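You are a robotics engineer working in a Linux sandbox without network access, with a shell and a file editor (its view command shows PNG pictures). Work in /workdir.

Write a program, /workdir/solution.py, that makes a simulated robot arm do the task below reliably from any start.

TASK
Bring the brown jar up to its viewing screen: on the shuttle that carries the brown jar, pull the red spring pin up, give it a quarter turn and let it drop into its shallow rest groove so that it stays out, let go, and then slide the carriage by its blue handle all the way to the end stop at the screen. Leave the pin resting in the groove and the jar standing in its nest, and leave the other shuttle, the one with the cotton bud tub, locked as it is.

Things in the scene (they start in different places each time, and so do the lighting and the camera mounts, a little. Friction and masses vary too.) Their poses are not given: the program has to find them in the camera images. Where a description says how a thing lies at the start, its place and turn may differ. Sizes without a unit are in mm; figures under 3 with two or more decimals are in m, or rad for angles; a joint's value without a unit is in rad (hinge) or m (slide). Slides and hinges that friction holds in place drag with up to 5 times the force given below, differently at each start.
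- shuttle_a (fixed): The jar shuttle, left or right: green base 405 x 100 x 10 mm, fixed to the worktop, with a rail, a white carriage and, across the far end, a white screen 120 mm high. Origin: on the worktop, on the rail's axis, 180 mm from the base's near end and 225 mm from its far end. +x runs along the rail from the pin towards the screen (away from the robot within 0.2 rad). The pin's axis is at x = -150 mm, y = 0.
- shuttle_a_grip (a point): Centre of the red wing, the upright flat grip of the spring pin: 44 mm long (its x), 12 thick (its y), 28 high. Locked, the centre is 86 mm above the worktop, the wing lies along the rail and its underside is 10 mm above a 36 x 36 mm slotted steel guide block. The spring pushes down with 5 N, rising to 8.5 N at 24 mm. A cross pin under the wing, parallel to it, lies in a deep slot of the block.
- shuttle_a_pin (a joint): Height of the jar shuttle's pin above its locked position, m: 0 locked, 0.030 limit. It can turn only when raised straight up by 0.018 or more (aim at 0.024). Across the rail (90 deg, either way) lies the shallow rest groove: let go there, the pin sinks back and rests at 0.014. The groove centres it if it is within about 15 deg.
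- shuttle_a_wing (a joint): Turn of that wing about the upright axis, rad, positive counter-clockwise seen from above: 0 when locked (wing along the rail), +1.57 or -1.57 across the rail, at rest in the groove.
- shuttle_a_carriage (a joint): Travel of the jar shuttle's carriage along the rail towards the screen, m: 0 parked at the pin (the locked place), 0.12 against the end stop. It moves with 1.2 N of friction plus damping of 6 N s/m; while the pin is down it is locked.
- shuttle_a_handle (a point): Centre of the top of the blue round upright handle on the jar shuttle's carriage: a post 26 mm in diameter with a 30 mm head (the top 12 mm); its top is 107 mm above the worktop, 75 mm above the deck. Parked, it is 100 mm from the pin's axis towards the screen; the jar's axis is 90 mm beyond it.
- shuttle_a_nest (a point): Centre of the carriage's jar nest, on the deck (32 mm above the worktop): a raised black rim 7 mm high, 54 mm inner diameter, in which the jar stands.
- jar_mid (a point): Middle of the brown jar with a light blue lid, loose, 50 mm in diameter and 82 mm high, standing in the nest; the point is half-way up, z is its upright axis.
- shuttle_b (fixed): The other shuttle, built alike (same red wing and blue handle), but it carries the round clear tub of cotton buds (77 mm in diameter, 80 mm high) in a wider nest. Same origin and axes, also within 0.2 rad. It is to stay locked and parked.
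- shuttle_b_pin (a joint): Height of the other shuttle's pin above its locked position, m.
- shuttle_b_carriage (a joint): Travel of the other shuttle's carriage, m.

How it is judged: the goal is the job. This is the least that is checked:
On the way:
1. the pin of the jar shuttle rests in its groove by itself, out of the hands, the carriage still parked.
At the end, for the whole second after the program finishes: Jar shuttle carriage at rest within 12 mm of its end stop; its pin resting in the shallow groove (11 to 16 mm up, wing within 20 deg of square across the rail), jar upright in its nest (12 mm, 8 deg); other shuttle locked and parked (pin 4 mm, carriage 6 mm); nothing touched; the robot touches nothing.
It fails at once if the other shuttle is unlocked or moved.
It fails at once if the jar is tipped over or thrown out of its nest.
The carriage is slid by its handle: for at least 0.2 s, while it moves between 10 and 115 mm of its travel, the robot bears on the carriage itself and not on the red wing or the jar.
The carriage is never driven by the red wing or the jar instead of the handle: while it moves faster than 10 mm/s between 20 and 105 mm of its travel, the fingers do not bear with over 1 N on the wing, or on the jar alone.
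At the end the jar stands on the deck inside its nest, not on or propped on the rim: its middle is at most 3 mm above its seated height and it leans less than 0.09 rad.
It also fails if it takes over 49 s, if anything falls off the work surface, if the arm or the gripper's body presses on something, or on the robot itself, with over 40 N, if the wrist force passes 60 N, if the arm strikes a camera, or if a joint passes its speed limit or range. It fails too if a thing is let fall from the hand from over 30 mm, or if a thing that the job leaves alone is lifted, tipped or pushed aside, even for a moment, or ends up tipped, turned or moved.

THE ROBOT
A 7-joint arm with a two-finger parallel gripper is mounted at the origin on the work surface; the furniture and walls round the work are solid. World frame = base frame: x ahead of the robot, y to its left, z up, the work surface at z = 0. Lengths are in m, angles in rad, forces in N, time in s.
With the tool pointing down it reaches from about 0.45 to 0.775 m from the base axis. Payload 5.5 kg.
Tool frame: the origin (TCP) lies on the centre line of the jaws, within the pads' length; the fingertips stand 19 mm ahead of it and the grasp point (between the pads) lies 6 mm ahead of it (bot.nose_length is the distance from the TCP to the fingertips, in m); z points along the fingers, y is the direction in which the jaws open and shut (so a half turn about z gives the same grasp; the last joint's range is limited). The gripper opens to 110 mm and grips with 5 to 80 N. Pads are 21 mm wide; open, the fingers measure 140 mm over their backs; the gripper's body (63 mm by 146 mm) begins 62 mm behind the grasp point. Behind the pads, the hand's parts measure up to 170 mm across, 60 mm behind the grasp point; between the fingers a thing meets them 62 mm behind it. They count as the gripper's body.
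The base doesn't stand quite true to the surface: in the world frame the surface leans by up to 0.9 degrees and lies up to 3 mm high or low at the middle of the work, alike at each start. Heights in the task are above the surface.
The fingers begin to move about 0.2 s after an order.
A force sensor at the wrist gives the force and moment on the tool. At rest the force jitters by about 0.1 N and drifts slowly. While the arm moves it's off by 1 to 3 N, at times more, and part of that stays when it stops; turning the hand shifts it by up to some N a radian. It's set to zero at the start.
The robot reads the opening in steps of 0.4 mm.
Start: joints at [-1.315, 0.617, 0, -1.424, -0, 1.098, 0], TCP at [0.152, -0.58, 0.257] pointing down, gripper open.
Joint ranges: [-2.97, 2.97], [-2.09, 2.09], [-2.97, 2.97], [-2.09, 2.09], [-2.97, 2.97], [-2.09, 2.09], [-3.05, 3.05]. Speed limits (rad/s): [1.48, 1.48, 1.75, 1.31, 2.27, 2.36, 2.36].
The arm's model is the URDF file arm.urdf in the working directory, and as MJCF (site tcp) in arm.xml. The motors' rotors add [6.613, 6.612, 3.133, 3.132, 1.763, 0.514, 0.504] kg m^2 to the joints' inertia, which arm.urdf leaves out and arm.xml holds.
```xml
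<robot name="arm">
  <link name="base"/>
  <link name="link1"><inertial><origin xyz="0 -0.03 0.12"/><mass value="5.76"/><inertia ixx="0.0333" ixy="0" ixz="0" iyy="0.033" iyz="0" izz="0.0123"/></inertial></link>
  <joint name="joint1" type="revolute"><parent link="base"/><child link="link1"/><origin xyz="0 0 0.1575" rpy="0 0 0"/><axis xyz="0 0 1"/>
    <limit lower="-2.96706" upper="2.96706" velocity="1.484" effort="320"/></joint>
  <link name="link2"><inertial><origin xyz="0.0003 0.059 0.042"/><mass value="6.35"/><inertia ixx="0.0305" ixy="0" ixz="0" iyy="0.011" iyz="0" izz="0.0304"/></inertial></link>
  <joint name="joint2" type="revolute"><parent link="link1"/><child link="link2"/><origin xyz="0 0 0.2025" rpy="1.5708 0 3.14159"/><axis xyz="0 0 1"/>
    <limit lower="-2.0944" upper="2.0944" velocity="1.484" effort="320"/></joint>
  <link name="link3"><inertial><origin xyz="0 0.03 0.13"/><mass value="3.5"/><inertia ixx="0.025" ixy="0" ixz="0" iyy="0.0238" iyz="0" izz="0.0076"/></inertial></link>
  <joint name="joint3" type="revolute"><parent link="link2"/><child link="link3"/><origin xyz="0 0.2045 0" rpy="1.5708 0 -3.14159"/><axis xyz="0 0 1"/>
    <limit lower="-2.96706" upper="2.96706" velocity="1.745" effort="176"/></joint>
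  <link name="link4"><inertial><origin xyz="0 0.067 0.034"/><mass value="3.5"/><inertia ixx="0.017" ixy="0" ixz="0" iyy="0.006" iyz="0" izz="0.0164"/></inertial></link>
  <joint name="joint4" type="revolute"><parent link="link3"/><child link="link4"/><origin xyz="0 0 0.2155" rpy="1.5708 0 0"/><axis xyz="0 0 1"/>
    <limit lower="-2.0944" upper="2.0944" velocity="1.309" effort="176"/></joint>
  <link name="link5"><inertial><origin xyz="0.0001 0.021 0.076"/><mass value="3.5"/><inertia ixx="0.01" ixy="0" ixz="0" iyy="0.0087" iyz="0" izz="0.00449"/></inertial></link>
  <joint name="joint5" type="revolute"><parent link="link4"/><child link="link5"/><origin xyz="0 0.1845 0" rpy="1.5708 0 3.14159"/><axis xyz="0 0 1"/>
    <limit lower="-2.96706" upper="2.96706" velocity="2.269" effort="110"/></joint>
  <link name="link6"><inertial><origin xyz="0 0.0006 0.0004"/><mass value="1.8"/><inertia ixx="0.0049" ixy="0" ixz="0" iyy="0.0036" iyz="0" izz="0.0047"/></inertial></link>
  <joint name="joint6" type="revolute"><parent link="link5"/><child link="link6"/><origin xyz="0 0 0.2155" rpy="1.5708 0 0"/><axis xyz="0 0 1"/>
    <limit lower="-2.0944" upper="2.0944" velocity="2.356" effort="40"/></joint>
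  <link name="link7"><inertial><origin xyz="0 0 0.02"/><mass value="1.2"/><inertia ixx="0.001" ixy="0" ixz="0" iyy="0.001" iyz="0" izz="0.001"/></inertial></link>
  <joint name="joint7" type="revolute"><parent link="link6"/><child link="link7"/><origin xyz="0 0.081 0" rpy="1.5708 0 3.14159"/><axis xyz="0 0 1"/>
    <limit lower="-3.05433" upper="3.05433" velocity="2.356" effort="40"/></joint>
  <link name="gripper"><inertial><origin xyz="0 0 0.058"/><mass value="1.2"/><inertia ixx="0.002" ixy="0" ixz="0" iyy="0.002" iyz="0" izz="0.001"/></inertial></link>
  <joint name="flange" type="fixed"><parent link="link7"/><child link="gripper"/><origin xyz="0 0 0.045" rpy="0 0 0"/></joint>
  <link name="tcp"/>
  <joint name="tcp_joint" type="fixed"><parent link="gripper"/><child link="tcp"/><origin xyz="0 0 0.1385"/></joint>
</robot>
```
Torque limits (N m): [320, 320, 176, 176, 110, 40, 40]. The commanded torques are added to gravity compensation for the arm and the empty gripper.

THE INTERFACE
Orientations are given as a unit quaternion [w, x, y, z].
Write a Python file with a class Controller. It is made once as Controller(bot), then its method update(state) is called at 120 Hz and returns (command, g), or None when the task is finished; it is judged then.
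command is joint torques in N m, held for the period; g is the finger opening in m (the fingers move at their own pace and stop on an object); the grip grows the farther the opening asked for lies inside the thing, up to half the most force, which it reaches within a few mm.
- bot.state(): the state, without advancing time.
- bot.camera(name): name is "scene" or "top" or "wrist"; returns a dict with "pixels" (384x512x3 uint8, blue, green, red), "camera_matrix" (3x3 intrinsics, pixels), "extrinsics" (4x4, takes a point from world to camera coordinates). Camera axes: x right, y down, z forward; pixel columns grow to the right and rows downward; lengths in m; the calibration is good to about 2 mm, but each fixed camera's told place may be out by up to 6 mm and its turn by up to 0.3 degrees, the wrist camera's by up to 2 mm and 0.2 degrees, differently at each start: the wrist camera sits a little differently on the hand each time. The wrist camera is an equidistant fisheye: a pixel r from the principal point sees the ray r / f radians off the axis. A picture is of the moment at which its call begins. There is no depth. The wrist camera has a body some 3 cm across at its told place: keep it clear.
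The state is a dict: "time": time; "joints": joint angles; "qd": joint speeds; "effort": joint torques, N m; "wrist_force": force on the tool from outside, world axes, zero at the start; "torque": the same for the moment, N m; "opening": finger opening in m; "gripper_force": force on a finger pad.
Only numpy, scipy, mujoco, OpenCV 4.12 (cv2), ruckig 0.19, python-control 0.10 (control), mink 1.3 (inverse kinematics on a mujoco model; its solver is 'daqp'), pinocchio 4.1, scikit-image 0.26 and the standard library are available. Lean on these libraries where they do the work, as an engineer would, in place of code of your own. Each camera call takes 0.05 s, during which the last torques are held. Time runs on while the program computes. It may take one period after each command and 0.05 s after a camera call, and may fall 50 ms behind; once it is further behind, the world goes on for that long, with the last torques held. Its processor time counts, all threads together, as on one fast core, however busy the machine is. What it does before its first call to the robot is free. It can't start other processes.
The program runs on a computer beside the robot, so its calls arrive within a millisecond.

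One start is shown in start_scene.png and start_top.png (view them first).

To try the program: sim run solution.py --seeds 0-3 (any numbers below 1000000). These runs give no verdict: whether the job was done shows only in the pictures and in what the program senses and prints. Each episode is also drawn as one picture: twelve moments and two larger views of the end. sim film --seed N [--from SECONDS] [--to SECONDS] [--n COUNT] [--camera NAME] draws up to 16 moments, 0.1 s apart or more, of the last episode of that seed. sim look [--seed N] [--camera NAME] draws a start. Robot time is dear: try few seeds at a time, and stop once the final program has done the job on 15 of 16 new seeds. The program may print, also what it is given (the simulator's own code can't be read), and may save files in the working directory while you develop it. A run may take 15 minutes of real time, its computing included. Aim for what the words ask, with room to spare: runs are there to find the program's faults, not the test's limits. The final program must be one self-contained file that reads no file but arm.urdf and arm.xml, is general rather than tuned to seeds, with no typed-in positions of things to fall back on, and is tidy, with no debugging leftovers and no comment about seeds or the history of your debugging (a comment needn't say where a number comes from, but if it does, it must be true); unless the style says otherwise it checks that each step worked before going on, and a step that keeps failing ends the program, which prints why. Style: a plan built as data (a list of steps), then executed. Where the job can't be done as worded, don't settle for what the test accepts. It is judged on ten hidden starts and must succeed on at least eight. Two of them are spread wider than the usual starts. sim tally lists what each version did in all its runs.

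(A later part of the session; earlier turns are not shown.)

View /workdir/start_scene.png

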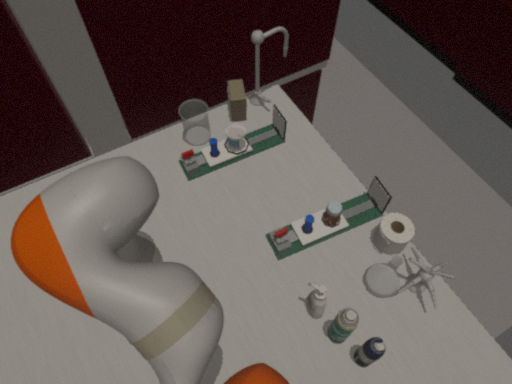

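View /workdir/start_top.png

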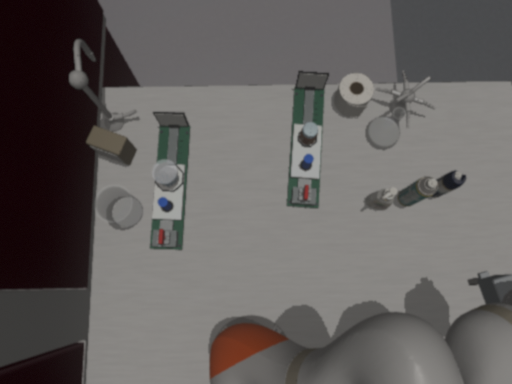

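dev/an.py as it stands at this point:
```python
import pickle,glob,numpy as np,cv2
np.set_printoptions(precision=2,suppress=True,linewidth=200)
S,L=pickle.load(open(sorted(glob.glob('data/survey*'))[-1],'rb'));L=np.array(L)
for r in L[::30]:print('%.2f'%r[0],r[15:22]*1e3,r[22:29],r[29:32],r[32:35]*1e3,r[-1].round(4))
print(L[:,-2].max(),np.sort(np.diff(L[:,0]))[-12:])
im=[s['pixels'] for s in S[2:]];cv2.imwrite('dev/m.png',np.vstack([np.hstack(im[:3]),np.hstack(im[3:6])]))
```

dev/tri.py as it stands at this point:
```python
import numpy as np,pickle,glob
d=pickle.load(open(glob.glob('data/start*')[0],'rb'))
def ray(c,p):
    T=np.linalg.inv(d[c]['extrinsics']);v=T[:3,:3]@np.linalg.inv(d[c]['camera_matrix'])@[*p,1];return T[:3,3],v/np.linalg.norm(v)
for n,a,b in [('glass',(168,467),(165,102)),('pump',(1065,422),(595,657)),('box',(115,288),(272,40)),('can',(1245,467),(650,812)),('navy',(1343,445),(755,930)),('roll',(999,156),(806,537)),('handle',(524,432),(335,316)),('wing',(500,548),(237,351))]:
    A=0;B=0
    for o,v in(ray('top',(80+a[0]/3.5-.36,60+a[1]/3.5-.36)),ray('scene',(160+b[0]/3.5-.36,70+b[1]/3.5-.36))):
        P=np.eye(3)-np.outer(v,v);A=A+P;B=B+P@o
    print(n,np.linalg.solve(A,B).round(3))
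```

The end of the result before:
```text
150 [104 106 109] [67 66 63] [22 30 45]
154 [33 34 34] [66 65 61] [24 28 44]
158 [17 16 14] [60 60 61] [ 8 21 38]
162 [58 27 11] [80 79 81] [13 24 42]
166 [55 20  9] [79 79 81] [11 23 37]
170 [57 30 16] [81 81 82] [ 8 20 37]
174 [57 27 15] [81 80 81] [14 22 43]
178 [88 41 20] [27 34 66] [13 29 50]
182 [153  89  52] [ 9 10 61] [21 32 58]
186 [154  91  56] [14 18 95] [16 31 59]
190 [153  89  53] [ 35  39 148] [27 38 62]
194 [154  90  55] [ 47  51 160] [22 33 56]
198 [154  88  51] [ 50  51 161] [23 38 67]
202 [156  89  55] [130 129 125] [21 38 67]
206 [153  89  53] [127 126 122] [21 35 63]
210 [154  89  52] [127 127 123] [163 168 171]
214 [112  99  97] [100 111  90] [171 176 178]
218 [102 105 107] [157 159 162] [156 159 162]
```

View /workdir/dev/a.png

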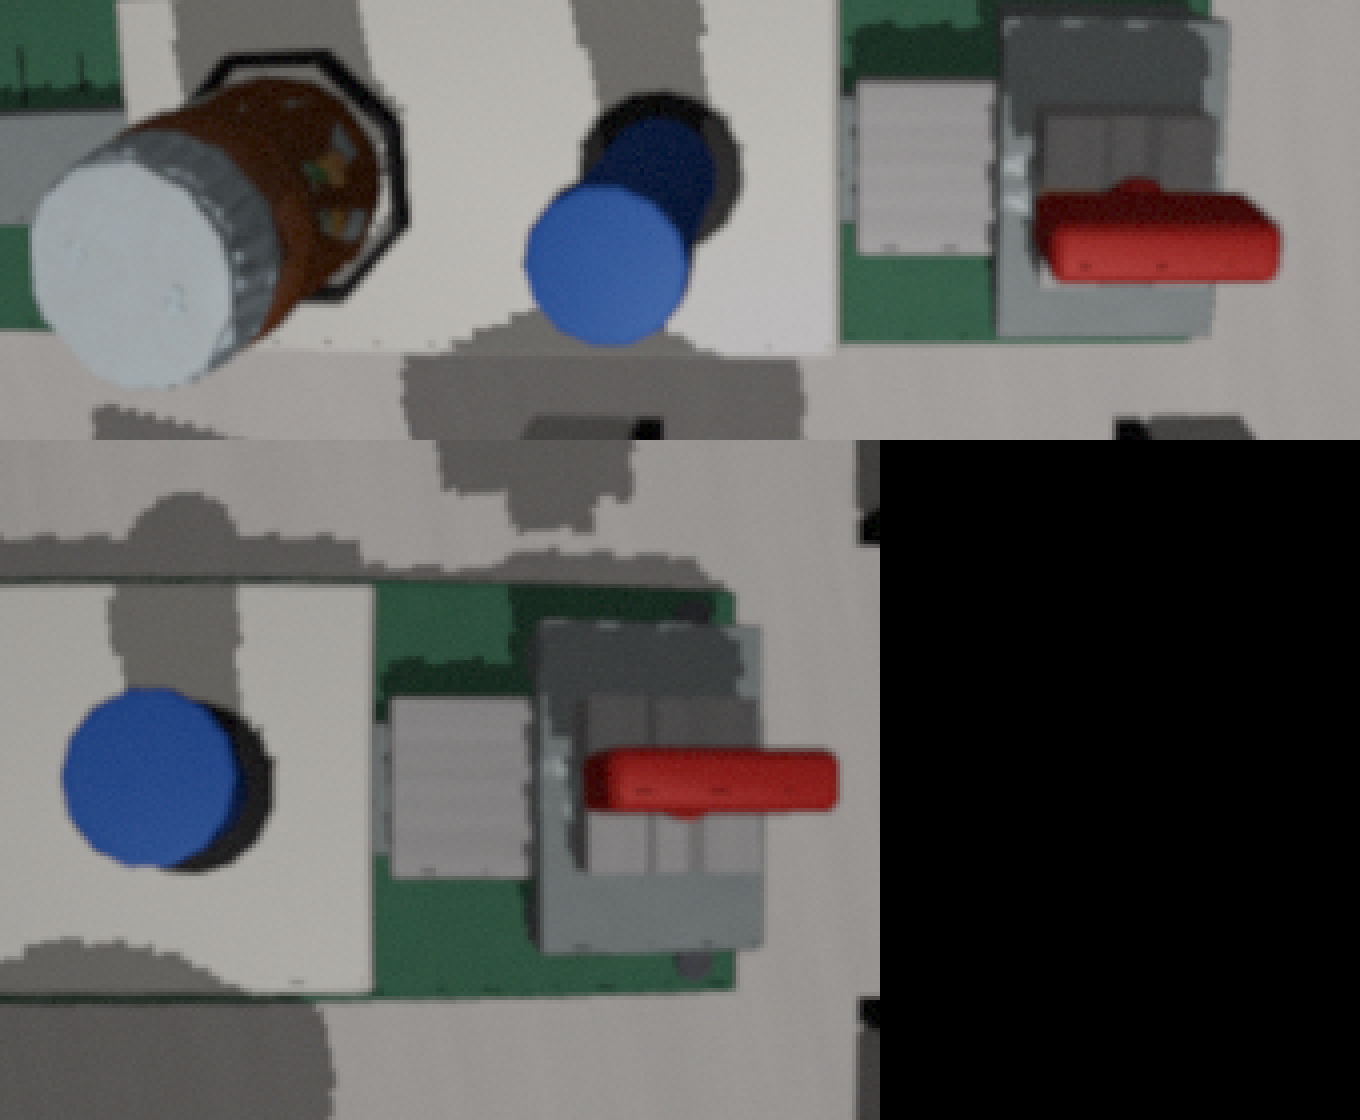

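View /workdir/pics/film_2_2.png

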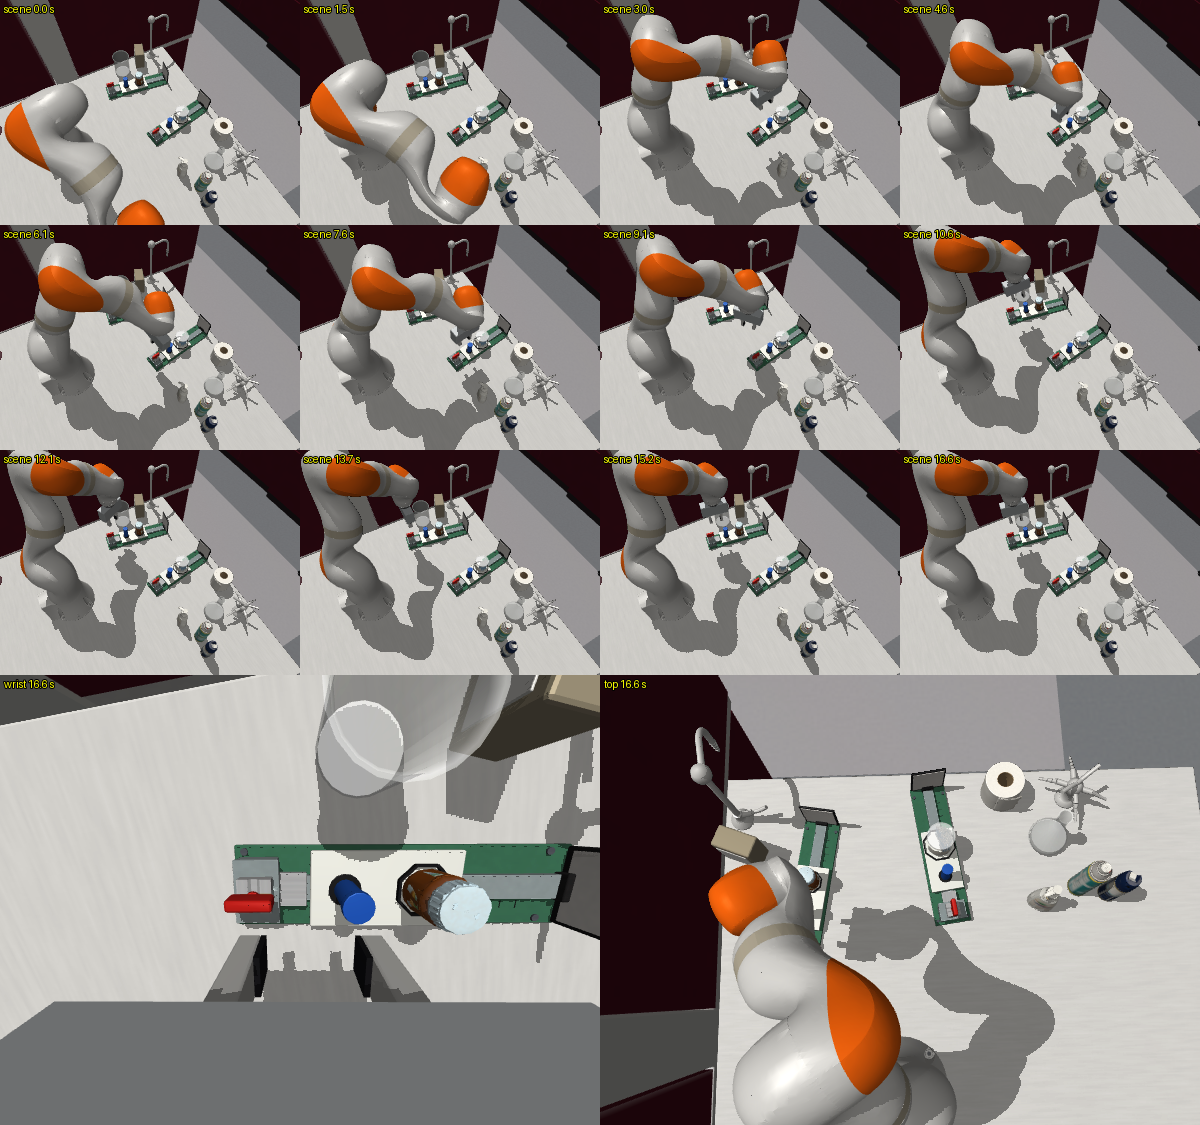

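```bash
cd /workdir; cat > solution.py <<'E'
"""Unlock the brown jar's shuttle and slide its carriage up to the viewing screen.

The fixed cameras find the shuttles, and the wrist camera measures the jar's one
by fitting the outlines of its wing and handle. The job is the list PLAN, which
the Controller executes step by step. Units are m, rad, N and s.
"""
from dataclasses import dataclass, field, replace
from itertools import product
from typing import Callable

import cv2
import mink
import mujoco
import numpy as np
import ruckig
from scipy.optimize import least_squares
from scipy.spatial.transform import Rotation

DT = 1 / 120
QUARTER_TURN = np.pi / 2
ATTEMPTS = 3
DEADLINE = 46.0

# The shuttle, in a frame on the worktop under the pin with x along the rail.
WING_SIZE = np.array([0.044, 0.012, 0.028])
WING_ROUNDING = 0.003
WING_TOP = 0.100
HANDLE_X, HANDLE_TOP = 0.100, 0.107
HEAD_DIAMETER, HEAD_HEIGHT = 0.030, 0.012
POST_DIAMETER, POST_FOOT = 0.026, 0.036
JAR_X, JAR_DIAMETER, DECK = 0.190, 0.050, 0.032
JAR_BODY_HEIGHT = 0.050
PIN_FREE, PIN_RAISED, PIN_RESTING = 0.018, 0.024, 0.014
SPRING_FORCE = 8.5
STROKE = 0.120

# Fingertip heights. Shallow grips keep the wide hand above things standing near.
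TRANSIT_HEIGHT = 0.31
VIEW_HEIGHT = 0.195
WING_GRIP_HEIGHT = WING_TOP - 0.016
HANDLE_GRIP_HEIGHT = HANDLE_TOP - 0.019
CLEAR_HEIGHT = 0.135
JAWS_APART = 0.050

# Stiffness of the hand while it holds a part: x, y, z, then the three turns.
YIELD_SIDEWAYS = np.array([1200, 1200, 5000, 100, 100, 150])
YIELD_UPRIGHT = np.array([2500, 2500, 1000, 100, 100, 150])


class StepFailed(Exception):
    """A step did not have the effect that it should have."""


def require(condition, reason):
    if not condition:
        raise StepFailed(reason)


# ---------------------------------------------------------------- shuttle model

def ring(diameter, z):
    angles = np.linspace(0, 2 * np.pi, 24, endpoint=False)
    return np.c_[diameter / 2 * np.cos(angles), diameter / 2 * np.sin(angles), np.full(24, z)]


def rounded_box(size, radius):
    corners = np.array(list(product((-1, 1), repeat=3))) * (size / 2 - radius)
    outward = np.array([v for v in product((0, 1), repeat=3) if any(v)], float)
    outward *= radius / np.linalg.norm(outward, axis=1, keepdims=True)
    return np.vstack([corner + np.sign(corner) * outward for corner in corners])


def about_z(angle):
    c, s = np.cos(angle), np.sin(angle)
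    return np.array([[c, -s, 0], [s, c, 0], [0, 0, 1]])


WING_POINTS = rounded_box(WING_SIZE, WING_ROUNDING) + [0, 0, WING_TOP - WING_SIZE[2] / 2]
HANDLE_POINTS = np.vstack([ring(HEAD_DIAMETER, HANDLE_TOP),
                           ring(HEAD_DIAMETER, HANDLE_TOP - HEAD_HEIGHT),
                           ring(POST_DIAMETER, POST_FOOT)]) + [HANDLE_X, 0, 0]
JAR_POINTS = np.vstack([ring(JAR_DIAMETER, DECK),
                        ring(JAR_DIAMETER, DECK + JAR_BODY_HEIGHT)]) + [JAR_X, 0, 0]


@dataclass
class Shuttle:
    """Where a shuttle is thought to be, and how its three joints stand."""
    origin: np.ndarray
    yaw: float
    lean: np.ndarray = field(default_factory=lambda: np.zeros(2))
    lift: float = 0.0
    turn: float = 0.0
    travel: float = 0.0

    def to_world(self, points):
        lean = Rotation.from_rotvec([*self.lean, 0]).as_matrix()
        return np.asarray(points) @ (lean @ about_z(self.yaw)).T + self.origin

    def part(self, name):
        """World points whose hull is the wing, the handle or the jar's body."""
        if name == "wing":
            return self.to_world(WING_POINTS @ about_z(self.turn).T + [0, 0, self.lift])
        points = HANDLE_POINTS if name == "handle" else JAR_POINTS
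        return self.to_world(points + [self.travel, 0, 0])

    def hand_pose(self, along, height, turn):
        """Pose (x, y, z, yaw) of the fingertips over the rail."""
        return np.r_[self.to_world([along, 0, height]), self.yaw + turn]

    @property
    def across(self):
        """The quarter turn that swings the wrist camera to the middle of the work."""
        return -QUARTER_TURN if self.origin[1] > 0 else QUARTER_TURN


# ----------------------------------------------------------------------- vision

OUTLINED_PARTS = ("wing", "handle")
NORMALS = ring(2, 0)[:, :2].T
MAX_MISFIT = 2.0    # pixels
MIN_BROWN = 0.15    # share of the jar's outline


class View:
    """One picture with its calibration."""

    def __init__(self, shot, fisheye):
        self.pixels = cv2.GaussianBlur(shot["pixels"], (3, 3), 0.6)
        self.matrix = np.asarray(shot["camera_matrix"])
        self.extrinsics = np.asarray(shot["extrinsics"])
        self.fisheye = fisheye

    def project(self, points, mount_error=0.0):
        p = points @ self.extrinsics[:3, :3].T + self.extrinsics[:3, 3] - mount_error
        if self.fisheye:
            radius = np.hypot(p[:, 0], p[:, 1]) + 1e-12
            scale = np.arctan2(radius, p[:, 2]) / radius
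        else:
            scale = 1 / p[:, 2]
        return p[:, :2] * scale[:, None] * np.diag(self.matrix)[:2] + self.matrix[:2, 2]

    def region(self, points):
        """Mask of the pixels that the hull of the world points covers."""
        mask = np.zeros(self.pixels.shape[:2], np.uint8)
        hull = cv2.convexHull(np.round(self.project(points)).astype(np.int32))
        return cv2.fillConvexPoly(mask, hull, 1).astype(bool)

    def blobs(self, part):
        """Labels, areas and centres of the patches in the colour of a part."""
        b, g, r = cv2.split(self.pixels.astype(np.float32))
        if part == "wing":
            excess = r - np.maximum(g, b)
            mask = (excess > 18) & (excess > 0.28 * r) & (np.abs(g - b) < 0.35 * excess)
        else:
            mask = (b - r > 18) & (b - r > 0.28 * b) & (b - g > 0.5 * (b - r))
        _, labels, stats, centres = cv2.connectedComponentsWithStats(mask.astype(np.uint8))
        return labels, stats[:, cv2.CC_STAT_AREA], centres

    def spots(self, part, height):
        """Places, at a given height, of the part-sized patches in a fixed camera."""
        _, areas, centres = self.blobs(part)
        centres = centres[(areas > 15) & (areas < 400)]
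        pose = np.linalg.inv(self.extrinsics)
        rays = np.c_[centres, np.ones(len(centres))] @ (pose[:3, :3] @ np.linalg.inv(self.matrix)).T
        return pose[:3, 3] + rays * ((height - pose[2, 3]) / rays[:, 2:])

    def outline(self, shuttle, part):
        """How far the patch seen at a part's expected place reaches along NORMALS."""
        labels, areas, _ = self.blobs(part)
        overlap = np.bincount(labels[self.region(shuttle.part(part))], minlength=len(areas))
        overlap[0] = 0
        require(overlap.max() > 30, f"the wrist camera does not see the {part}")
        rows, columns = np.nonzero(labels == overlap.argmax())
        return (np.c_[columns, rows] @ NORMALS).max(axis=0)

    def brown_share(self, shuttle):
        """Share of clearly brown pixels where the jar's body should be."""
        b, g, r = self.pixels[self.region(shuttle.part("jar"))].astype(float).T
        brown = (r - b > 0.27 * r) & (r - b > 10) & (r - g > 0.12 * r) & (g >= b)
        return brown.mean() if brown.size else 0.0


def find_shuttles(views):
    """Wing and handle pairs in the fixed cameras, the brownest load first."""
    found = []
    for view in views:
        wings = view.spots("wing", WING_TOP - 0.010)
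        handles = view.spots("handle", HANDLE_TOP - 0.020)
        for wing, handle in product(wings, handles):
            dx, dy = (handle - wing)[:2]
            spaced = abs(np.hypot(dx, dy) - HANDLE_X) < 0.018 and dx > 0.5 * HANDLE_X
            new = all(np.linalg.norm(wing[:2] - s.origin[:2]) > 0.05 for s in found)
            if spaced and new:
                found.append(Shuttle(np.r_[wing[:2], 0.0], np.arctan2(dy, dx)))
    return sorted(found, key=lambda s: -sum(view.brown_share(s) for view in views))


def fit_outlines(views, build, spread):
    """Fit parameters of a given prior spread to the outlines in the wrist views.

    build(parameters) returns the shuttle and the camera's mount error that they
    stand for; so does this function, for the best parameters.
    """
    expected, _ = build(np.zeros(len(spread)))
    seen = np.array([[view.outline(expected, part) for view in views] for part in OUTLINED_PARTS])

    def misfit(x):
        shuttle, mount_error = build(x * spread)
        model = [[(view.project(points, mount_error) @ NORMALS).max(axis=0) for view in views]
                 for points in map(shuttle.part, OUTLINED_PARTS)]
        error = seen - model
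        # The colour threshold grows or shrinks a patch alike all round.
        return (error - error.mean(axis=(1, 2), keepdims=True)).ravel()

    best = least_squares(lambda x: np.r_[misfit(x), x], np.zeros(len(spread)),
                         loss="soft_l1", ftol=1e-3, max_nfev=20).x
    rms = np.sqrt(np.mean(misfit(best) ** 2))
    require(rms < MAX_MISFIT, f"the wing and handle outlines misfit by {rms:.1f} pixels")
    return build(best * spread)


def fit_place(views, guess):
    """The shuttle's place and the camera's mount error, from views at several hand turns."""
    def build(p):
        return replace(guess, origin=guess.origin + p[:3], yaw=guess.yaw + p[3],
                       lean=guess.lean + p[4:6]), p[6:]
    return fit_outlines(views, build, np.array([0.02] * 3 + [0.2] + [0.01] * 2 + [0.002] * 3))


def fit_joints(view, guess, mount_error):
    """The joints of a shuttle whose place is known."""
    def build(p):
        return replace(guess, lift=guess.lift + p[0], turn=guess.turn + p[1],
                       travel=guess.travel + p[2]), mount_error
    return fit_outlines([view], build, np.array([0.03, 1.5, 0.05]))[0]


# -------------------------------------------------------------------------- arm

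class Arm:
    """Torque servo for the downward-pointing hand.

    A pose is (x, y, z, yaw) of the fingertips; yaw is the bearing of the wrist
    camera from the tool's axis. Motions are generators that yield once a period.
    """
    BANDWIDTH = 25.0
    INTEGRAL_RATE = 4.0
    DOWN = np.diag([-1.0, 1.0, -1.0])

    def __init__(self, bot):
        self.model = mujoco.MjModel.from_xml_path("arm.xml")
        self.data = mujoco.MjData(self.model)
        self.site = self.model.site("tcp").id
        self.reference = mink.Configuration(self.model)
        self.hand_task = mink.FrameTask("tcp", "site", position_cost=1.0, orientation_cost=1.0)
        self.elbow_task = mink.PostureTask(self.model, cost=[0, 0, 0.05, 0, 0, 0, 0])
        self.elbow_task.set_target(np.zeros(7))
        self.limits = [mink.ConfigurationLimit(self.model, min_distance_from_limits=0.04),
                       mink.VelocityLimit(self.model, {f"joint{i + 1}": limit for i, limit in
                                                       enumerate([1.2, 1.2, 1.4, 1.1, 1.9, 2.0, 2.1])})]
        self.bot = bot
        self.nose = np.array([0, 0, bot.nose_length])
        self.sense(bot.state())
        self.reference.update(self.state["joints"])
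        self.target = self.pose.copy()
        self.jaws = JAWS_APART
        self.stiffness = None    # None: track firmly, with integral action
        self.coasting = False
        self.bias = np.zeros(7)
        self.reference_speed = np.zeros(7)
        self.force = np.zeros(3)

    def sense(self, state):
        self.state = state
        self.data.qpos[:] = state["joints"]
        mujoco.mj_forward(self.model, self.data)
        axes = self.data.site_xmat[self.site].reshape(3, 3)
        tips = self.data.site_xpos[self.site] + axes @ self.nose
        self.pose = np.r_[tips, np.arctan2(-axes[1, 0], -axes[0, 0])]

    def torques(self):
        """Advance the joint reference by a period and return the torques that follow it."""
        self.force += 0.25 * (self.state["wrist_force"] - self.force)
        self.hand_task.set_target(mink.SE3.from_rotation_and_translation(
            mink.SO3.from_matrix(about_z(self.target[3]) @ self.DOWN), self.target[:3] + self.nose))
        error = self.reference.q - self.state["joints"]
        speed = mink.solve_ik(self.reference, [self.hand_task, self.elbow_task], DT, "daqp",
                              damping=1e-6, limits=self.limits)
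        self.reference.integrate_inplace(speed, DT)
        acceleration = np.clip((speed - self.reference_speed) / DT, -6, 6)
        self.reference_speed = speed
        if self.coasting:
            return self.bias.copy()

        inertia = np.zeros((7, 7))
        mujoco.mj_fullM(self.model, self.data, inertia)
        spring = self.BANDWIDTH ** 2 * inertia
        if self.stiffness is None:
            self.bias += self.INTEGRAL_RATE * DT * spring @ error
        else:
            jacobian = np.zeros((6, 7))
            mujoco.mj_jacSite(self.model, self.data, jacobian[:3], jacobian[3:], self.site)
            firm = np.linalg.inv(jacobian @ np.linalg.solve(spring, jacobian.T))
            spring += jacobian.T @ (np.diag(self.stiffness) - firm) @ jacobian
        damping = 1.6 * self.BANDWIDTH * (speed - self.state["qd"])
        return self.bias + spring @ error + inertia @ (acceleration + damping)

    def wait(self, seconds):
        for _ in range(round(seconds / DT)):
            yield

    def move(self, goal, speed=0.2, turn_speed=1.4, max_force=25.0, around_base=False):
        """Go to a pose along a straight line, or along an arc around the base."""
        start, end = self.target.copy(), np.array(goal)
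        limits = np.array([speed, speed, speed, turn_speed])
        if around_base:
            for pose in (start, end):
                pose[:2] = np.hypot(*pose[:2]), np.arctan2(pose[1], pose[0])
            limits[1] = 0.9
        request = ruckig.InputParameter(4)
        request.current_position, request.target_position = start, end
        request.max_velocity = limits
        request.max_acceleration = np.maximum(2.5 * limits, 0.2)
        request.max_jerk = np.maximum(15 * limits, 2.0)
        request.synchronization = ruckig.Synchronization.Phase
        path = ruckig.Trajectory(4)
        ruckig.Ruckig(4).calculate(request, path)

        force_before = self.force.copy()
        for t in np.arange(DT, path.duration + DT, DT):
            pose = np.array(path.at_time(min(t, path.duration))[0])
            if around_base:
                pose[:2] = pose[0] * np.cos(pose[1]), pose[0] * np.sin(pose[1])
            self.target = pose
            yield
            load = np.linalg.norm(self.force - force_before)
            require(load < max_force, f"the hand met a resistance of {load:.0f} N")
        require(np.linalg.norm((self.pose - self.target)[:3]) < 0.015, "the hand fell short of its goal")

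    def move_to_height(self, z, **options):
        yield from self.move(np.r_[self.target[:2], z, self.target[3]], **options)

    def grip(self, width, stiffness):
        """Close on a part of a known width, giving way to it."""
        self.stiffness, self.jaws = stiffness, 0.0
        for _ in self.wait(2.0):
            yield
            if self.state["gripper_force"] > 25:
                break
        yield from self.wait(0.25)
        self.require_held(width)

    def require_held(self, width):
        opening, force = self.state["opening"], self.state["gripper_force"]
        require(abs(opening - width) < 0.003 and force > 15,
                f"the jaws hold {1e3 * opening:.0f} mm with {force:.0f} N, not {1e3 * width:.0f} mm")

    def release(self):
        """Take the load off the held part, then open the jaws."""
        if self.stiffness is not None:
            yield from self.move(np.r_[self.pose[:3], self.target[3]], speed=0.03, max_force=np.inf)
        self.jaws = JAWS_APART
        for _ in self.wait(2.0):
            yield
            if self.state["opening"] > JAWS_APART - 0.003:
                break
        self.stiffness = None
        require(self.state["opening"] > JAWS_APART - 0.003, "the jaws did not open")

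    def at_rest(self, function, *arguments):
        """Make a slow call, with steady torques held while it lasts."""
        self.coasting = True
        yield
        self.coasting = False
        return function(*arguments)

    def look(self, camera):
        yield from self.wait(0.25)
        return (yield from self.at_rest(lambda: View(self.bot.camera(camera), camera == "wrist")))


# ------------------------------------------------------------------------ steps

class Job:
    """The steps of the job, and what they have learnt. Each checks its own effect."""

    def __init__(self, arm):
        self.arm = arm
        self.candidates = []
        self.shuttle = None
        self.mount_error = np.zeros(3)
        self.seat_height = None    # of the fingertips, were the held pin locked

    def find_shuttle(self):
        if not self.candidates:
            views = []
            for camera in ("top", "scene"):
                views.append((yield from self.arm.look(camera)))
            self.candidates = yield from self.arm.at_rest(find_shuttles, views)
        require(self.candidates, "the fixed cameras show no shuttle")
        self.shuttle = self.candidates.pop(0)
        self.candidates.append(self.shuttle)

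    def fly_to_shuttle(self):
        yield from self.arm.move_to_height(TRANSIT_HEIGHT)
        goal = self.shuttle.hand_pose(HANDLE_X / 2, TRANSIT_HEIGHT, -QUARTER_TURN)
        yield from self.arm.move(goal, turn_speed=1.1, around_base=True)

    def measure_shuttle(self):
        views = []
        for along, turn in ((HANDLE_X / 2, -QUARTER_TURN), (HANDLE_X / 2, QUARTER_TURN), (0, 0)):
            yield from self.arm.move(self.shuttle.hand_pose(along, VIEW_HEIGHT, turn), turn_speed=1.8)
            views.append((yield from self.arm.look("wrist")))
        self.shuttle, self.mount_error = yield from self.arm.at_rest(fit_place, views, self.shuttle)
        brown = np.mean([view.brown_share(self.shuttle) for view in views[:2]])
        require(brown > MIN_BROWN, "this shuttle does not carry the brown jar")

    def descend_onto(self, along, height, turn):
        yield from self.arm.move(self.shuttle.hand_pose(along, VIEW_HEIGHT, turn))
        yield from self.arm.move(self.shuttle.hand_pose(along, CLEAR_HEIGHT, turn), max_force=10)
        yield from self.arm.move(self.shuttle.hand_pose(along, height, turn), speed=0.05, max_force=8)
        yield from self.arm.wait(0.15)

    def grip_wing(self):
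        shuttle = self.shuttle
        yield from self.descend_onto(0, WING_GRIP_HEIGHT + shuttle.lift, shuttle.turn)
        yield from self.arm.grip(WING_SIZE[1], YIELD_SIDEWAYS)
        self.seat_height = self.arm.pose[2] - shuttle.lift

    def pull_pin(self):
        arm, unloaded = self.arm, self.arm.force[2]
        sag = SPRING_FORCE / YIELD_SIDEWAYS[2]
        yield from arm.move_to_height(self.seat_height + PIN_RAISED + sag, speed=0.03)
        yield from arm.wait(0.3)
        arm.require_held(WING_SIZE[1])
        self.shuttle.lift = arm.pose[2] - self.seat_height
        require(self.shuttle.lift > PIN_FREE + 0.003, "the pin did not come up far enough")
        require(unloaded - arm.force[2] > SPRING_FORCE / 2, "the spring's pull is not felt")

    def turn_wing(self):
        arm, shuttle = self.arm, self.shuttle
        goal = np.r_[arm.target[:3], shuttle.yaw + shuttle.across]
        for _ in arm.move(goal, turn_speed=0.9):
            shuttle.turn = arm.pose[3] - shuttle.yaw
            require(abs(arm.pose[3] - arm.target[3]) < 0.03, "the wing resists turning")
            yield
        yield from arm.wait(0.15)
        arm.require_held(WING_SIZE[1])

    def seat_pin(self):
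        arm = self.arm
        yield from arm.move_to_height(self.seat_height + PIN_RESTING - 0.0005, speed=0.02)
        yield from arm.wait(0.25)
        self.shuttle.lift = arm.pose[2] - self.seat_height
        require(abs(self.shuttle.lift - PIN_RESTING) < 0.003, "the pin did not sink into the groove")

    def let_go(self):
        yield from self.arm.release()
        yield from self.arm.move_to_height(self.shuttle.origin[2] + VIEW_HEIGHT)

    def inspect(self):
        """Read the shuttle's joints from above, with wing, handle and jar in view."""
        shuttle = self.shuttle
        along = (JAR_X + shuttle.travel) * 0.45
        height = VIEW_HEIGHT + 0.3 * shuttle.travel
        yield from self.arm.move(shuttle.hand_pose(along, height, shuttle.across))
        view = yield from self.arm.look("wrist")
        self.shuttle = yield from self.arm.at_rest(fit_joints, view, shuttle, self.mount_error)
        require(view.brown_share(self.shuttle) > MIN_BROWN, "the jar is not seen in its nest")

    def confirm_pin(self):
        lift, turn = self.shuttle.lift, self.shuttle.turn
        require(abs(lift - PIN_RESTING) < 0.005 and abs(abs(turn) - QUARTER_TURN) < 0.2,
                f"the pin stands {1e3 * lift:.0f} mm up, turned by {np.degrees(turn):.0f} deg")
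        yield

    def grip_handle(self):
        shuttle = self.shuttle
        yield from self.descend_onto(HANDLE_X + shuttle.travel, HANDLE_GRIP_HEIGHT, shuttle.across)
        yield from self.arm.grip(HEAD_DIAMETER, YIELD_UPRIGHT)

    def slide_carriage(self):
        """Slide most of the way, then creep until the end stop holds the hand back."""
        arm, shuttle = self.arm, self.shuttle
        rail = about_z(shuttle.yaw)[:, 0]
        parked = arm.pose[:3] @ rail - shuttle.travel
        for travel, speed in ((STROKE - 0.005, 0.05), (STROKE + 0.006, 0.012)):
            goal = shuttle.hand_pose(HANDLE_X + travel, HANDLE_GRIP_HEIGHT, shuttle.across)
            for _ in arm.move(goal, speed=speed, max_force=30):
                shuttle.travel = arm.pose[:3] @ rail - parked
                yield
        yield from arm.wait(0.2)
        arm.require_held(HEAD_DIAMETER)
        require(shuttle.travel > STROKE - 0.004, f"the carriage stuck at {1e3 * shuttle.travel:.0f} mm")

    def confirm_carriage(self):
        travel = self.shuttle.travel
        require(abs(travel - STROKE) < 0.006, f"the carriage stands at {1e3 * travel:.0f} mm")
        yield

    def back_off(self):
        """After a failure: let go, rise and, if a part may have moved, see how it stands."""
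        was_holding = self.arm.stiffness is not None
        yield from self.arm.release()
        yield from self.arm.move_to_height(max(self.arm.target[2], VIEW_HEIGHT), max_force=40)
        if was_holding:
            yield from self.inspect()


@dataclass(frozen=True)
class Step:
    name: str
    action: Callable
    retry_from: str


PLAN = [
    Step("find the jar shuttle", Job.find_shuttle, "find the jar shuttle"),
    Step("fly to it", Job.fly_to_shuttle, "fly to it"),
    Step("measure it", Job.measure_shuttle, "find the jar shuttle"),
    Step("grip the wing", Job.grip_wing, "grip the wing"),
    Step("pull the pin", Job.pull_pin, "grip the wing"),
    Step("turn the wing", Job.turn_wing, "grip the wing"),
    Step("seat the pin", Job.seat_pin, "grip the wing"),
    Step("let go of the wing", Job.let_go, "let go of the wing"),
    Step("look at the pin", Job.inspect, "look at the pin"),
    Step("confirm the pin rests", Job.confirm_pin, "grip the wing"),
    Step("grip the handle", Job.grip_handle, "grip the handle"),
    Step("slide the carriage", Job.slide_carriage, "grip the handle"),
    Step("let go of the handle", Job.let_go, "let go of the handle"),
    Step("look at the result", Job.inspect, "look at the result"),
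    Step("confirm the pin still rests", Job.confirm_pin, "grip the wing"),
    Step("confirm the carriage is home", Job.confirm_carriage, "grip the handle"),
]


class Controller:
    def __init__(self, bot):
        self.arm = Arm(bot)
        self.job = Job(self.arm)
        self.run = self.execute(PLAN)

    def execute(self, plan):
        names = [step.name for step in plan]
        failures = dict.fromkeys(names, 0)
        index = 0
        while index < len(plan):
            step = plan[index]
            try:
                require(self.arm.state["time"] < DEADLINE, "time is up")
                yield from step.action(self.job)
                index += 1
            except StepFailed as reason:
                failures[step.name] += 1
                print(f"'{step.name}' failed: {reason}")
                try:
                    yield from self.job.back_off()
                except StepFailed as second_reason:
                    print(f"Stopped: backing off failed too: {second_reason}")
                    return
                if failures[step.name] == ATTEMPTS or self.arm.state["time"] >= DEADLINE:
                    print(f"Stopped at '{step.name}': {reason}")
                    return
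                index = names.index(step.retry_from)
        shuttle = self.job.shuttle
        print(f"Done: pin seen {1e3 * shuttle.lift:.1f} mm up and turned by "
              f"{np.degrees(shuttle.turn):.0f} deg, carriage at {1e3 * shuttle.travel:.1f} mm.")

    def update(self, state):
        self.arm.sense(state)
        try:
            next(self.run)
        except StopIteration:
            return None
        return self.arm.torques(), self.arm.jaws
E
cat > dev/vis.py <<'E'
import sys;sys.path.insert(0,'.')
import solution as S,pickle,glob,numpy as np,cv2,time
np.set_printoptions(precision=2,suppress=True,linewidth=200)
sh,L=pickle.load(open(sorted(glob.glob('data/survey*'))[-1],'rb'))
V=[S.View(s,s['name']=='wrist') for s in sh]
t=time.process_time();C=S.find_shuttles(V[:2]);print(time.process_time()-t)
for c,v in zip(C,(V[5:8],V[2:5])):
    print(c,[w.brown_share(c) for w in V[:2]])
    t=time.process_time();f,m=S.fit_place(v,c);print(time.process_time()-t,f.origin*1e3,f.yaw,f.lean*1e3,m*1e3,[w.brown_share(f) for w in v])
    for p in('wing','handle'):
        for w in v:print(p,(w.outline(f,p)-(w.project(f.part(p),m)@S.NORMALS).max(0)).round(1))
    print(S.fit_joints(v[0],f,m))
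d=pickle.load(open(glob.glob('data/start*')[0],'rb'))
for i in range(3,36):
    v=S.View(dict(d['top'],pixels=cv2.imread('pics/look_%d.png'%i)),False)
    C=S.find_shuttles([v]);print(i-1,len(v.spots('wing',.09)),len(v.spots('handle',.09)),[(c.origin[:2].round(2),round(c.yaw,2),round(v.brown_share(c),2)) for c in C])
E
python3 dev/vis.py | sed 's/np.float64//g;s/array//g'
```

```text
0.02639450099999996
Shuttle(origin=([0.36, 0.27, 0.  ]), yaw=(-0.18225183959977057), lean=([0., 0.]), lift=0.0, turn=0.0, travel=0.0) [(0.17391304347826086), (0.375)]
0.069167427 [355.9  264.99  -3.38] -0.16512767059475014 [ 0.65 10.65] [-0.22 -1.3  -0.34] [(0.3952985679546069), 0.0, (0.41128372853638595)]
wing [-1.1 -0.1 -0.2 -0.2 -0.1 -0.  -0.2 -0.1 -0.5 -1.1 -0.9 -0.5 -0.4 -0.9 -0.9 -1.3 -0.8 -0.7  3.1 -1.3 -1.  -1.2 -0.9 -0.7]
wing [ 0.1 -0.8 -0.6 -0.8 -0.4 -0.1 -0.3 -0.3 -0.7 -0.8 -0.5 -0.7  0.7 -0.7 -0.5 -0.7 -0.4 -0.5 -1.  -0.6 -0.5 -0.8 -0.3  0.1]
wing [-0.6 -0.1  0.2  0.2  0.2  0.3  0.1 -0.5 -0.6 -0.4 -0.1 -0.3 -0.5 -0.1 -0.4 -1.1 -1.2 -1.1  2.5 -0.4 -0.5 -0.4 -0.4 -0.8]
handle [-1.2 -0.8 -1.2 -1.2 -0.6 -0.4 -0.5 -0.1 -0.1 -0.2 -0.4 -0.8 -0.7 -0.5 -0.7 -0.4  0.4  0.6  0.2  0.4  0.2 -0.2 -0.6 -0.6]
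handle [-1.1 -0.3 -0.5 -0.3 -0.4 -0.8 -1.3 -0.9 -0.7 -0.9 -0.2  0.1 -1.  -0.7 -0.8 -0.7 -0.5 -0.6 -1.1 -0.5 -0.3 -0.6 -0.9 -0.4]
handle [-0.5 -0.8 -0.6 -1.3 -0.9 -0.6 -0.4 -0.4 -0.7 -0.8 -0.7 -0.6 -1.1 -0.4 -0.2  0.3 -0.   0.3 -0.1  0.5  0.5 -0.7 -0.9 -0.7]
Shuttle(origin=([ 0.36,  0.26, -0.  ]), yaw=(-0.16512767059475014), lean=([0.  , 0.01]), lift=(0.0006209269009892526), turn=(-0.016088942171158502), travel=(0.00014178401081107612))
Shuttle(origin=([ 0.46, -0.15,  0.  ]), yaw=(0.1639851996832375), lean=([0., 0.]), lift=0.0, turn=0.0, travel=0.0) [(0.0), (0.0)]
0.06076103300000013 [ 450.85 -153.14   -3.1 ] 0.14528686318706566 [-2.36 14.63] [-0.18 -1.19 -0.32] [(0.0), 0.0, (0.0)]
wing [-0.7 -0.3 -0.2 -0.4 -0.2 -0.2  0.2 -0.1 -0.3 -0.9 -0.6 -0.3 -0.8 -1.2 -1.1 -1.4 -1.  -0.7  2.1 -1.5 -1.2 -1.1 -1.  -0.6]
wing [ 0.2 -0.4 -0.5 -0.6 -0.7 -0.5 -0.7 -0.3 -0.4 -0.8 -0.5 -0.5  1.1 -0.7 -0.4 -0.5 -0.2 -0.3 -0.7 -0.5 -0.5 -0.5 -0.4 -0. ]
wing [-0.8  0.2  0.2 -0.   0.4  0.5  0.1 -0.1 -0.5 -0.6 -0.2 -0.3 -0.3 -0.4 -0.4 -0.8 -1.2 -1.3  2.2 -0.7 -1.1 -1.4 -1.2 -0.9]
handle [-1.2 -1.2 -1.2 -1.7 -1.1 -0.8 -0.9 -0.8 -0.7 -0.8 -0.7 -0.8 -1.3 -0.8 -0.9 -1.1  0.4  0.2 -0.2 -0.  -0.2 -0.5 -0.5 -0.8]
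handle [-1.6 -0.5 -0.4  0.1 -0.5 -1.1 -2.  -1.2 -1.2 -1.2 -0.3  0.3 -0.5 -0.7 -0.8 -1.1 -0.7 -0.7 -1.2 -0.7 -0.6 -0.9 -1.1 -0.9]
handle [-0.9 -0.5 -0.6 -1.1 -0.9 -0.7 -1.7 -1.  -0.8 -0.6 -0.7 -0.8 -1.2 -0.7 -0.7 -0.3  0.   0.2  0.1  0.5  0.7 -0.7 -0.7 -0.8]
Shuttle(origin=([ 0.45, -0.15, -0.  ]), yaw=(0.14528686318706566), lean=([-0.  ,  0.01]), lift=(0.000828822812749498), turn=(-0.012768794579447396), travel=(4.9333706712723515e-05))
2 2 3 [(([0.37, 0.27]), (-0.15), (0.16)), (([ 0.48, -0.14]), (0.19), (0.0))]
3 2 2 [(([ 0.49, -0.19]), (0.06), (0.17)), (([0.47, 0.29]), (-0.24), (0.0))]
4 2 2 [(([0.46, 0.12]), (-0.14), (0.19)), (([ 0.46, -0.05]), (-0.2), (0.0))]
5 2 2 [(([ 0.46, -0.13]), (-0.06), (0.19)), (([0.43, 0.31]), (-0.1), (0.0))]
6 6 2 [(([ 0.49, -0.18]), (0.28), (0.0)), (([0.43, 0.16]), (-0.05), (0.0))]
7 4 2 [(([ 0.46, -0.09]), (-0.09), (0.13)), (([0.4 , 0.24]), (-0.27), (0.0))]
8 2 2 [(([0.42, 0.12]), (0.22), (0.17)), (([ 0.48, -0.11]), (-0.21), (0.0))]
9 2 2 [(([ 0.46, -0.08]), (0.03), (0.13)), (([0.45, 0.22]), (-0.22), (0.0))]
10 3 2 [(([0.42, 0.28]), (-0.13), (0.08)), (([ 0.41, -0.17]), (-0.27), (0.0))]
11 2 3 [(([0.41, 0.15]), (-0.22), (0.16)), (([ 0.45, -0.21]), (0.09), (0.0))]
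12 2 2 [(([ 0.49, -0.04]), (-0.16), (0.13)), (([0.37, 0.31]), (-0.45), (0.0))]
13 2 2 [(([0.5 , 0.11]), (-0.16), (0.0)), (([ 0.46, -0.06]), (-0.08), (0.0))]
14 2 3 [(([ 0.4 , -0.13]), (0.16), (0.12)), (([0.47, 0.1 ]), (0.53), (0.0))]
15 4 2 [(([ 0.48, -0.07]), (-0.08), (0.0)), (([0.44, 0.18]), (-0.24), (0.0))]
16 2 2 [(([ 0.45, -0.16]), (-0.05), (0.15)), (([0.49, 0.2 ]), (-0.0), (0.0))]
17 4 2 [(([0.44, 0.28]), (-0.01), (0.05)), (([ 0.46, -0.22]), (0.08), (0.0))]
18 2 3 [(([ 0.46, -0.03]), (-0.23), (0.12)), (([0.5 , 0.28]), (-0.26), (0.0))]
19 3 2 [(([ 0.45, -0.06]), (-0.16), (0.14)), (([0.46, 0.26]), (-0.34), (0.0))]
20 2 2 [(([ 0.48, -0.11]), (0.04), (0.22)), (([0.47, 0.25]), (-0.07), (0.0))]
21 5 2 [(([0.45, 0.23]), (-0.17), (0.0)), (([0.42, 0.05]), (-0.28), (0.0))]
22 3 2 [(([ 0.45, -0.1 ]), (0.06), (0.13)), (([0.43, 0.06]), (0.17), (0.0))]
23 2 3 [(([0.4, 0.3]), (-0.19), (0.22)), (([ 0.45, -0.02]), (0.17), (0.0))]
24 4 2 [(([ 0.49, -0.2 ]), (0.01), (0.11)), (([0.42, 0.26]), (-0.3), (0.0))]
25 5 2 [(([0.45, 0.07]), (-0.07), (0.01)), (([ 0.42, -0.24]), (0.34), (0.0))]
26 7 2 [(([0.41, 0.18]), (0.08), (0.03)), (([0.46, 0.01]), (-0.2), (0.0))]
27 2 2 [(([ 0.45, -0.  ]), (-0.09), (0.1)), (([0.47, 0.15]), (-0.18), (0.0))]
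28 2 2 [(([0.42, 0.15]), (-0.11), (0.11)), (([ 0.51, -0.29]), (0.56), (0.0))]
29 2 2 [(([0.46, 0.08]), (-0.1), (0.13)), (([ 0.46, -0.28]), (0.26), (0.0))]
30 6 2 [(([0.46, 0.25]), (0.0), (0.06)), (([ 0.43, -0.12]), (0.3), (0.0))]
31 2 2 [(([ 0.43, -0.13]), (0.07), (0.08)), (([0.44, 0.15]), (0.09), (0.0))]
32 2 2 [(([ 0.43, -0.07]), (-0.06), (0.1)), (([0.43, 0.28]), (0.09), (0.0))]
33 2 2 [(([ 0.37, -0.13]), (-0.2), (0.1)), (([0.45, 0.17]), (0.18), (0.0))]
34 2 2 [(([0.47, 0.16]), (0.1), (0.0)), (([ 0.46, -0.17]), (0.02), (0.0))]
```

```bash
cd /workdir; python3 - <<'E'
s=open('solution.py').read()
a=s.index('    def brown_share');b=s.index('def find_shuttles')
s=s[:a]+'''    def brownness(self, shuttle):
        """Excess of red over blue where the jar's body should be, the light's tint removed."""
        inside = self.pixels[self.region(shuttle.part("jar"))].astype(float)
        if not inside.size:
            return 0.0
        white = np.median(self.pixels[::8, ::8].reshape(-1, 3), axis=0)
        b, _, r = (inside / white).T
        return np.percentile((r - b) / (r + b + 0.1), 85)


'''+s[b:]
s=s.replace('brown_share','brownness').replace("MIN_BROWN = 0.15    # share of the jar's outline","MIN_BROWNNESS = 0.08").replace('> MIN_BROWN,','> MIN_BROWNNESS,')
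open('solution.py','w').write(s)
E
sed -i 's/brown_share/brownness/g;s/round(v.brownness(c),2)/round(v.brownness(c),3)/' dev/vis.py; python3 dev/vis.py | sed 's/np.float64//g;s/array//g' | grep -v '^wing\|^handle'
cat > dev/mk.sh <<'E'
#!/bin/bash
# solution plus logging
cat solution.py - > dev/logged.py <<'P'

import pickle as _p, time as _t
_C = Controller
class Controller(_C):
    def __init__(s, bot):
        s.shots=[];s.log=[];s.marks=[]
        class B:
            nose_length=bot.nose_length
            state=staticmethod(bot.state)
            @staticmethod
            def camera(n):
                c=bot.camera(n);s.shots.append(dict(c,name=n));return c
        def wrap(st):
            def act(job):
                t0=job.arm.state['time'];n=len(s.log)
                yield from st.action(job)
                a=job.arm;sh=job.shuttle;L=np.array(s.log[n:] or s.log[-1:])
                print('%5.1f %-28s'%(a.state['time'],st.name),'F',a.force.round(1),'max',np.abs(L[:,9:12]).max(0).round(1),'err',((a.pose-a.target)*1e3).round(1),'op %.1f'%(a.state['opening']*1e3),'l/t/x %.1f %.1f %.1f'%(sh.lift*1e3,np.degrees(sh.turn),sh.travel*1e3))
                if st.name=='measure it':print('   ',(sh.origin*1e3).round(1),round(sh.yaw,3),(sh.lean*1e3).round(1),(job.mount_error*1e3).round(1),'brown',[round(View(c,True).brownness(sh),2) for c in s.shots[-3:-1]])
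                if st.name.startswith('find'):print('   ',[[round(View(c,False).brownness(k),2) for c in s.shots[:2]] for k in job.candidates])
            return Step(st.name,act,st.retry_from)
        super().__init__(B);s.run=s.execute([wrap(x) for x in PLAN])
    def update(s,st):
        r=super().update(st);a=s.arm
        s.log.append(np.r_[st['time'],a.pose,a.target,a.force,st['opening'],st['gripper_force'],st['joints'],st['torque']])
        if r is None:_p.dump((s.shots,np.array(s.log)),open('data/run_%d.pkl'%int(_t.time()*10),'wb'))
        return r
P
E
chmod +x dev/mk.sh; dev/mk.sh
```

```text
0.03184497300000011
Shuttle(origin=([0.36, 0.27, 0.  ]), yaw=(-0.18225183959977057), lean=([0., 0.]), lift=0.0, turn=0.0, travel=0.0) [(0.14410336816197428), (0.4708009594055886)]
0.0741773830000001 [355.9  264.99  -3.38] -0.16512767059475014 [ 0.65 10.65] [-0.22 -1.3  -0.34] [(0.47245900784651074), 0.0, (0.5221078171583287)]
Shuttle(origin=([ 0.36,  0.26, -0.  ]), yaw=(-0.16512767059475014), lean=([0.  , 0.01]), lift=(0.0006209269009892526), turn=(-0.016088942171158502), travel=(0.00014178401081107612))
Shuttle(origin=([ 0.46, -0.15,  0.  ]), yaw=(0.1639851996832375), lean=([0., 0.]), lift=0.0, turn=0.0, travel=0.0) [(-0.0046320834757465935), (-0.002493883763034158)]
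0.06897398899999985 [ 450.85 -153.14   -3.1 ] 0.14528686318706566 [-2.36 14.63] [-0.18 -1.19 -0.32] [(0.003954547140939472), 0.0, (0.0237771739130435)]
Shuttle(origin=([ 0.45, -0.15, -0.  ]), yaw=(0.14528686318706566), lean=([-0.  ,  0.01]), lift=(0.000828822812749498), turn=(-0.012768794579447396), travel=(4.9333706712723515e-05))
2 2 3 [(([0.37, 0.27]), (-0.15), (0.132)), (([ 0.48, -0.14]), (0.19), (-0.009))]
3 2 2 [(([ 0.49, -0.19]), (0.06), (0.185)), (([0.47, 0.29]), (-0.24), (0.022))]
4 2 2 [(([0.46, 0.12]), (-0.14), (0.154)), (([ 0.46, -0.05]), (-0.2), (-0.009))]
5 2 2 [(([ 0.46, -0.13]), (-0.06), (0.195)), (([0.43, 0.31]), (-0.1), (0.044))]
6 6 2 [(([0.43, 0.16]), (-0.05), (0.048)), (([ 0.49, -0.18]), (0.28), (0.002))]
7 4 2 [(([ 0.46, -0.09]), (-0.09), (0.171)), (([0.4 , 0.24]), (-0.27), (0.016))]
8 2 2 [(([0.42, 0.12]), (0.22), (0.191)), (([ 0.48, -0.11]), (-0.21), (0.039))]
9 2 2 [(([ 0.46, -0.08]), (0.03), (0.105)), (([0.45, 0.22]), (-0.22), (0.001))]
10 3 2 [(([0.42, 0.28]), (-0.13), (0.113)), (([ 0.41, -0.17]), (-0.27), (0.006))]
11 2 3 [(([0.41, 0.15]), (-0.22), (0.156)), (([ 0.45, -0.21]), (0.09), (0.01))]
12 2 2 [(([ 0.49, -0.04]), (-0.16), (0.125)), (([0.37, 0.31]), (-0.45), (0.009))]
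13 2 2 [(([ 0.46, -0.06]), (-0.08), (0.082)), (([0.5 , 0.11]), (-0.16), (0.013))]
14 2 3 [(([ 0.4 , -0.13]), (0.16), (0.121)), (([0.47, 0.1 ]), (0.53), (0.012))]
15 4 2 [(([0.44, 0.18]), (-0.24), (0.051)), (([ 0.48, -0.07]), (-0.08), (-0.007))]
16 2 2 [(([ 0.45, -0.16]), (-0.05), (0.117)), (([0.49, 0.2 ]), (-0.0), (-0.013))]
17 4 2 [(([0.44, 0.28]), (-0.01), (0.063)), (([ 0.46, -0.22]), (0.08), (-0.05))]
18 2 3 [(([ 0.46, -0.03]), (-0.23), (0.109)), (([0.5 , 0.28]), (-0.26), (0.01))]
19 3 2 [(([ 0.45, -0.06]), (-0.16), (0.132)), (([0.46, 0.26]), (-0.34), (-0.001))]
20 2 2 [(([ 0.48, -0.11]), (0.04), (0.215)), (([0.47, 0.25]), (-0.07), (0.011))]
21 5 2 [(([0.45, 0.23]), (-0.17), (0.043)), (([0.42, 0.05]), (-0.28), (0.007))]
22 3 2 [(([ 0.45, -0.1 ]), (0.06), (0.148)), (([0.43, 0.06]), (0.17), (0.023))]
23 2 3 [(([0.4, 0.3]), (-0.19), (0.173)), (([ 0.45, -0.02]), (0.17), (0.012))]
24 4 2 [(([ 0.49, -0.2 ]), (0.01), (0.127)), (([0.42, 0.26]), (-0.3), (-0.016))]
25 5 2 [(([0.45, 0.07]), (-0.07), (0.086)), (([ 0.42, -0.24]), (0.34), (-0.008))]
26 7 2 [(([0.41, 0.18]), (0.08), (0.082)), (([0.46, 0.01]), (-0.2), (0.019))]
27 2 2 [(([ 0.45, -0.  ]), (-0.09), (0.116)), (([0.47, 0.15]), (-0.18), (0.007))]
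28 2 2 [(([0.42, 0.15]), (-0.11), (0.109)), (([ 0.51, -0.29]), (0.56), (0.008))]
29 2 2 [(([0.46, 0.08]), (-0.1), (0.109)), (([ 0.46, -0.28]), (0.26), (0.016))]
30 6 2 [(([0.46, 0.25]), (0.0), (0.102)), (([ 0.43, -0.12]), (0.3), (0.018))]
31 2 2 [(([ 0.43, -0.13]), (0.07), (0.105)), (([0.44, 0.15]), (0.09), (-0.008))]
32 2 2 [(([ 0.43, -0.07]), (-0.06), (0.115)), (([0.43, 0.28]), (0.09), (0.012))]
33 2 2 [(([ 0.37, -0.13]), (-0.2), (0.103)), (([0.45, 0.17]), (0.18), (0.018))]
34 2 2 [(([0.47, 0.16]), (0.1), (0.046)), (([ 0.46, -0.17]), (0.02), (-0.014))]
```

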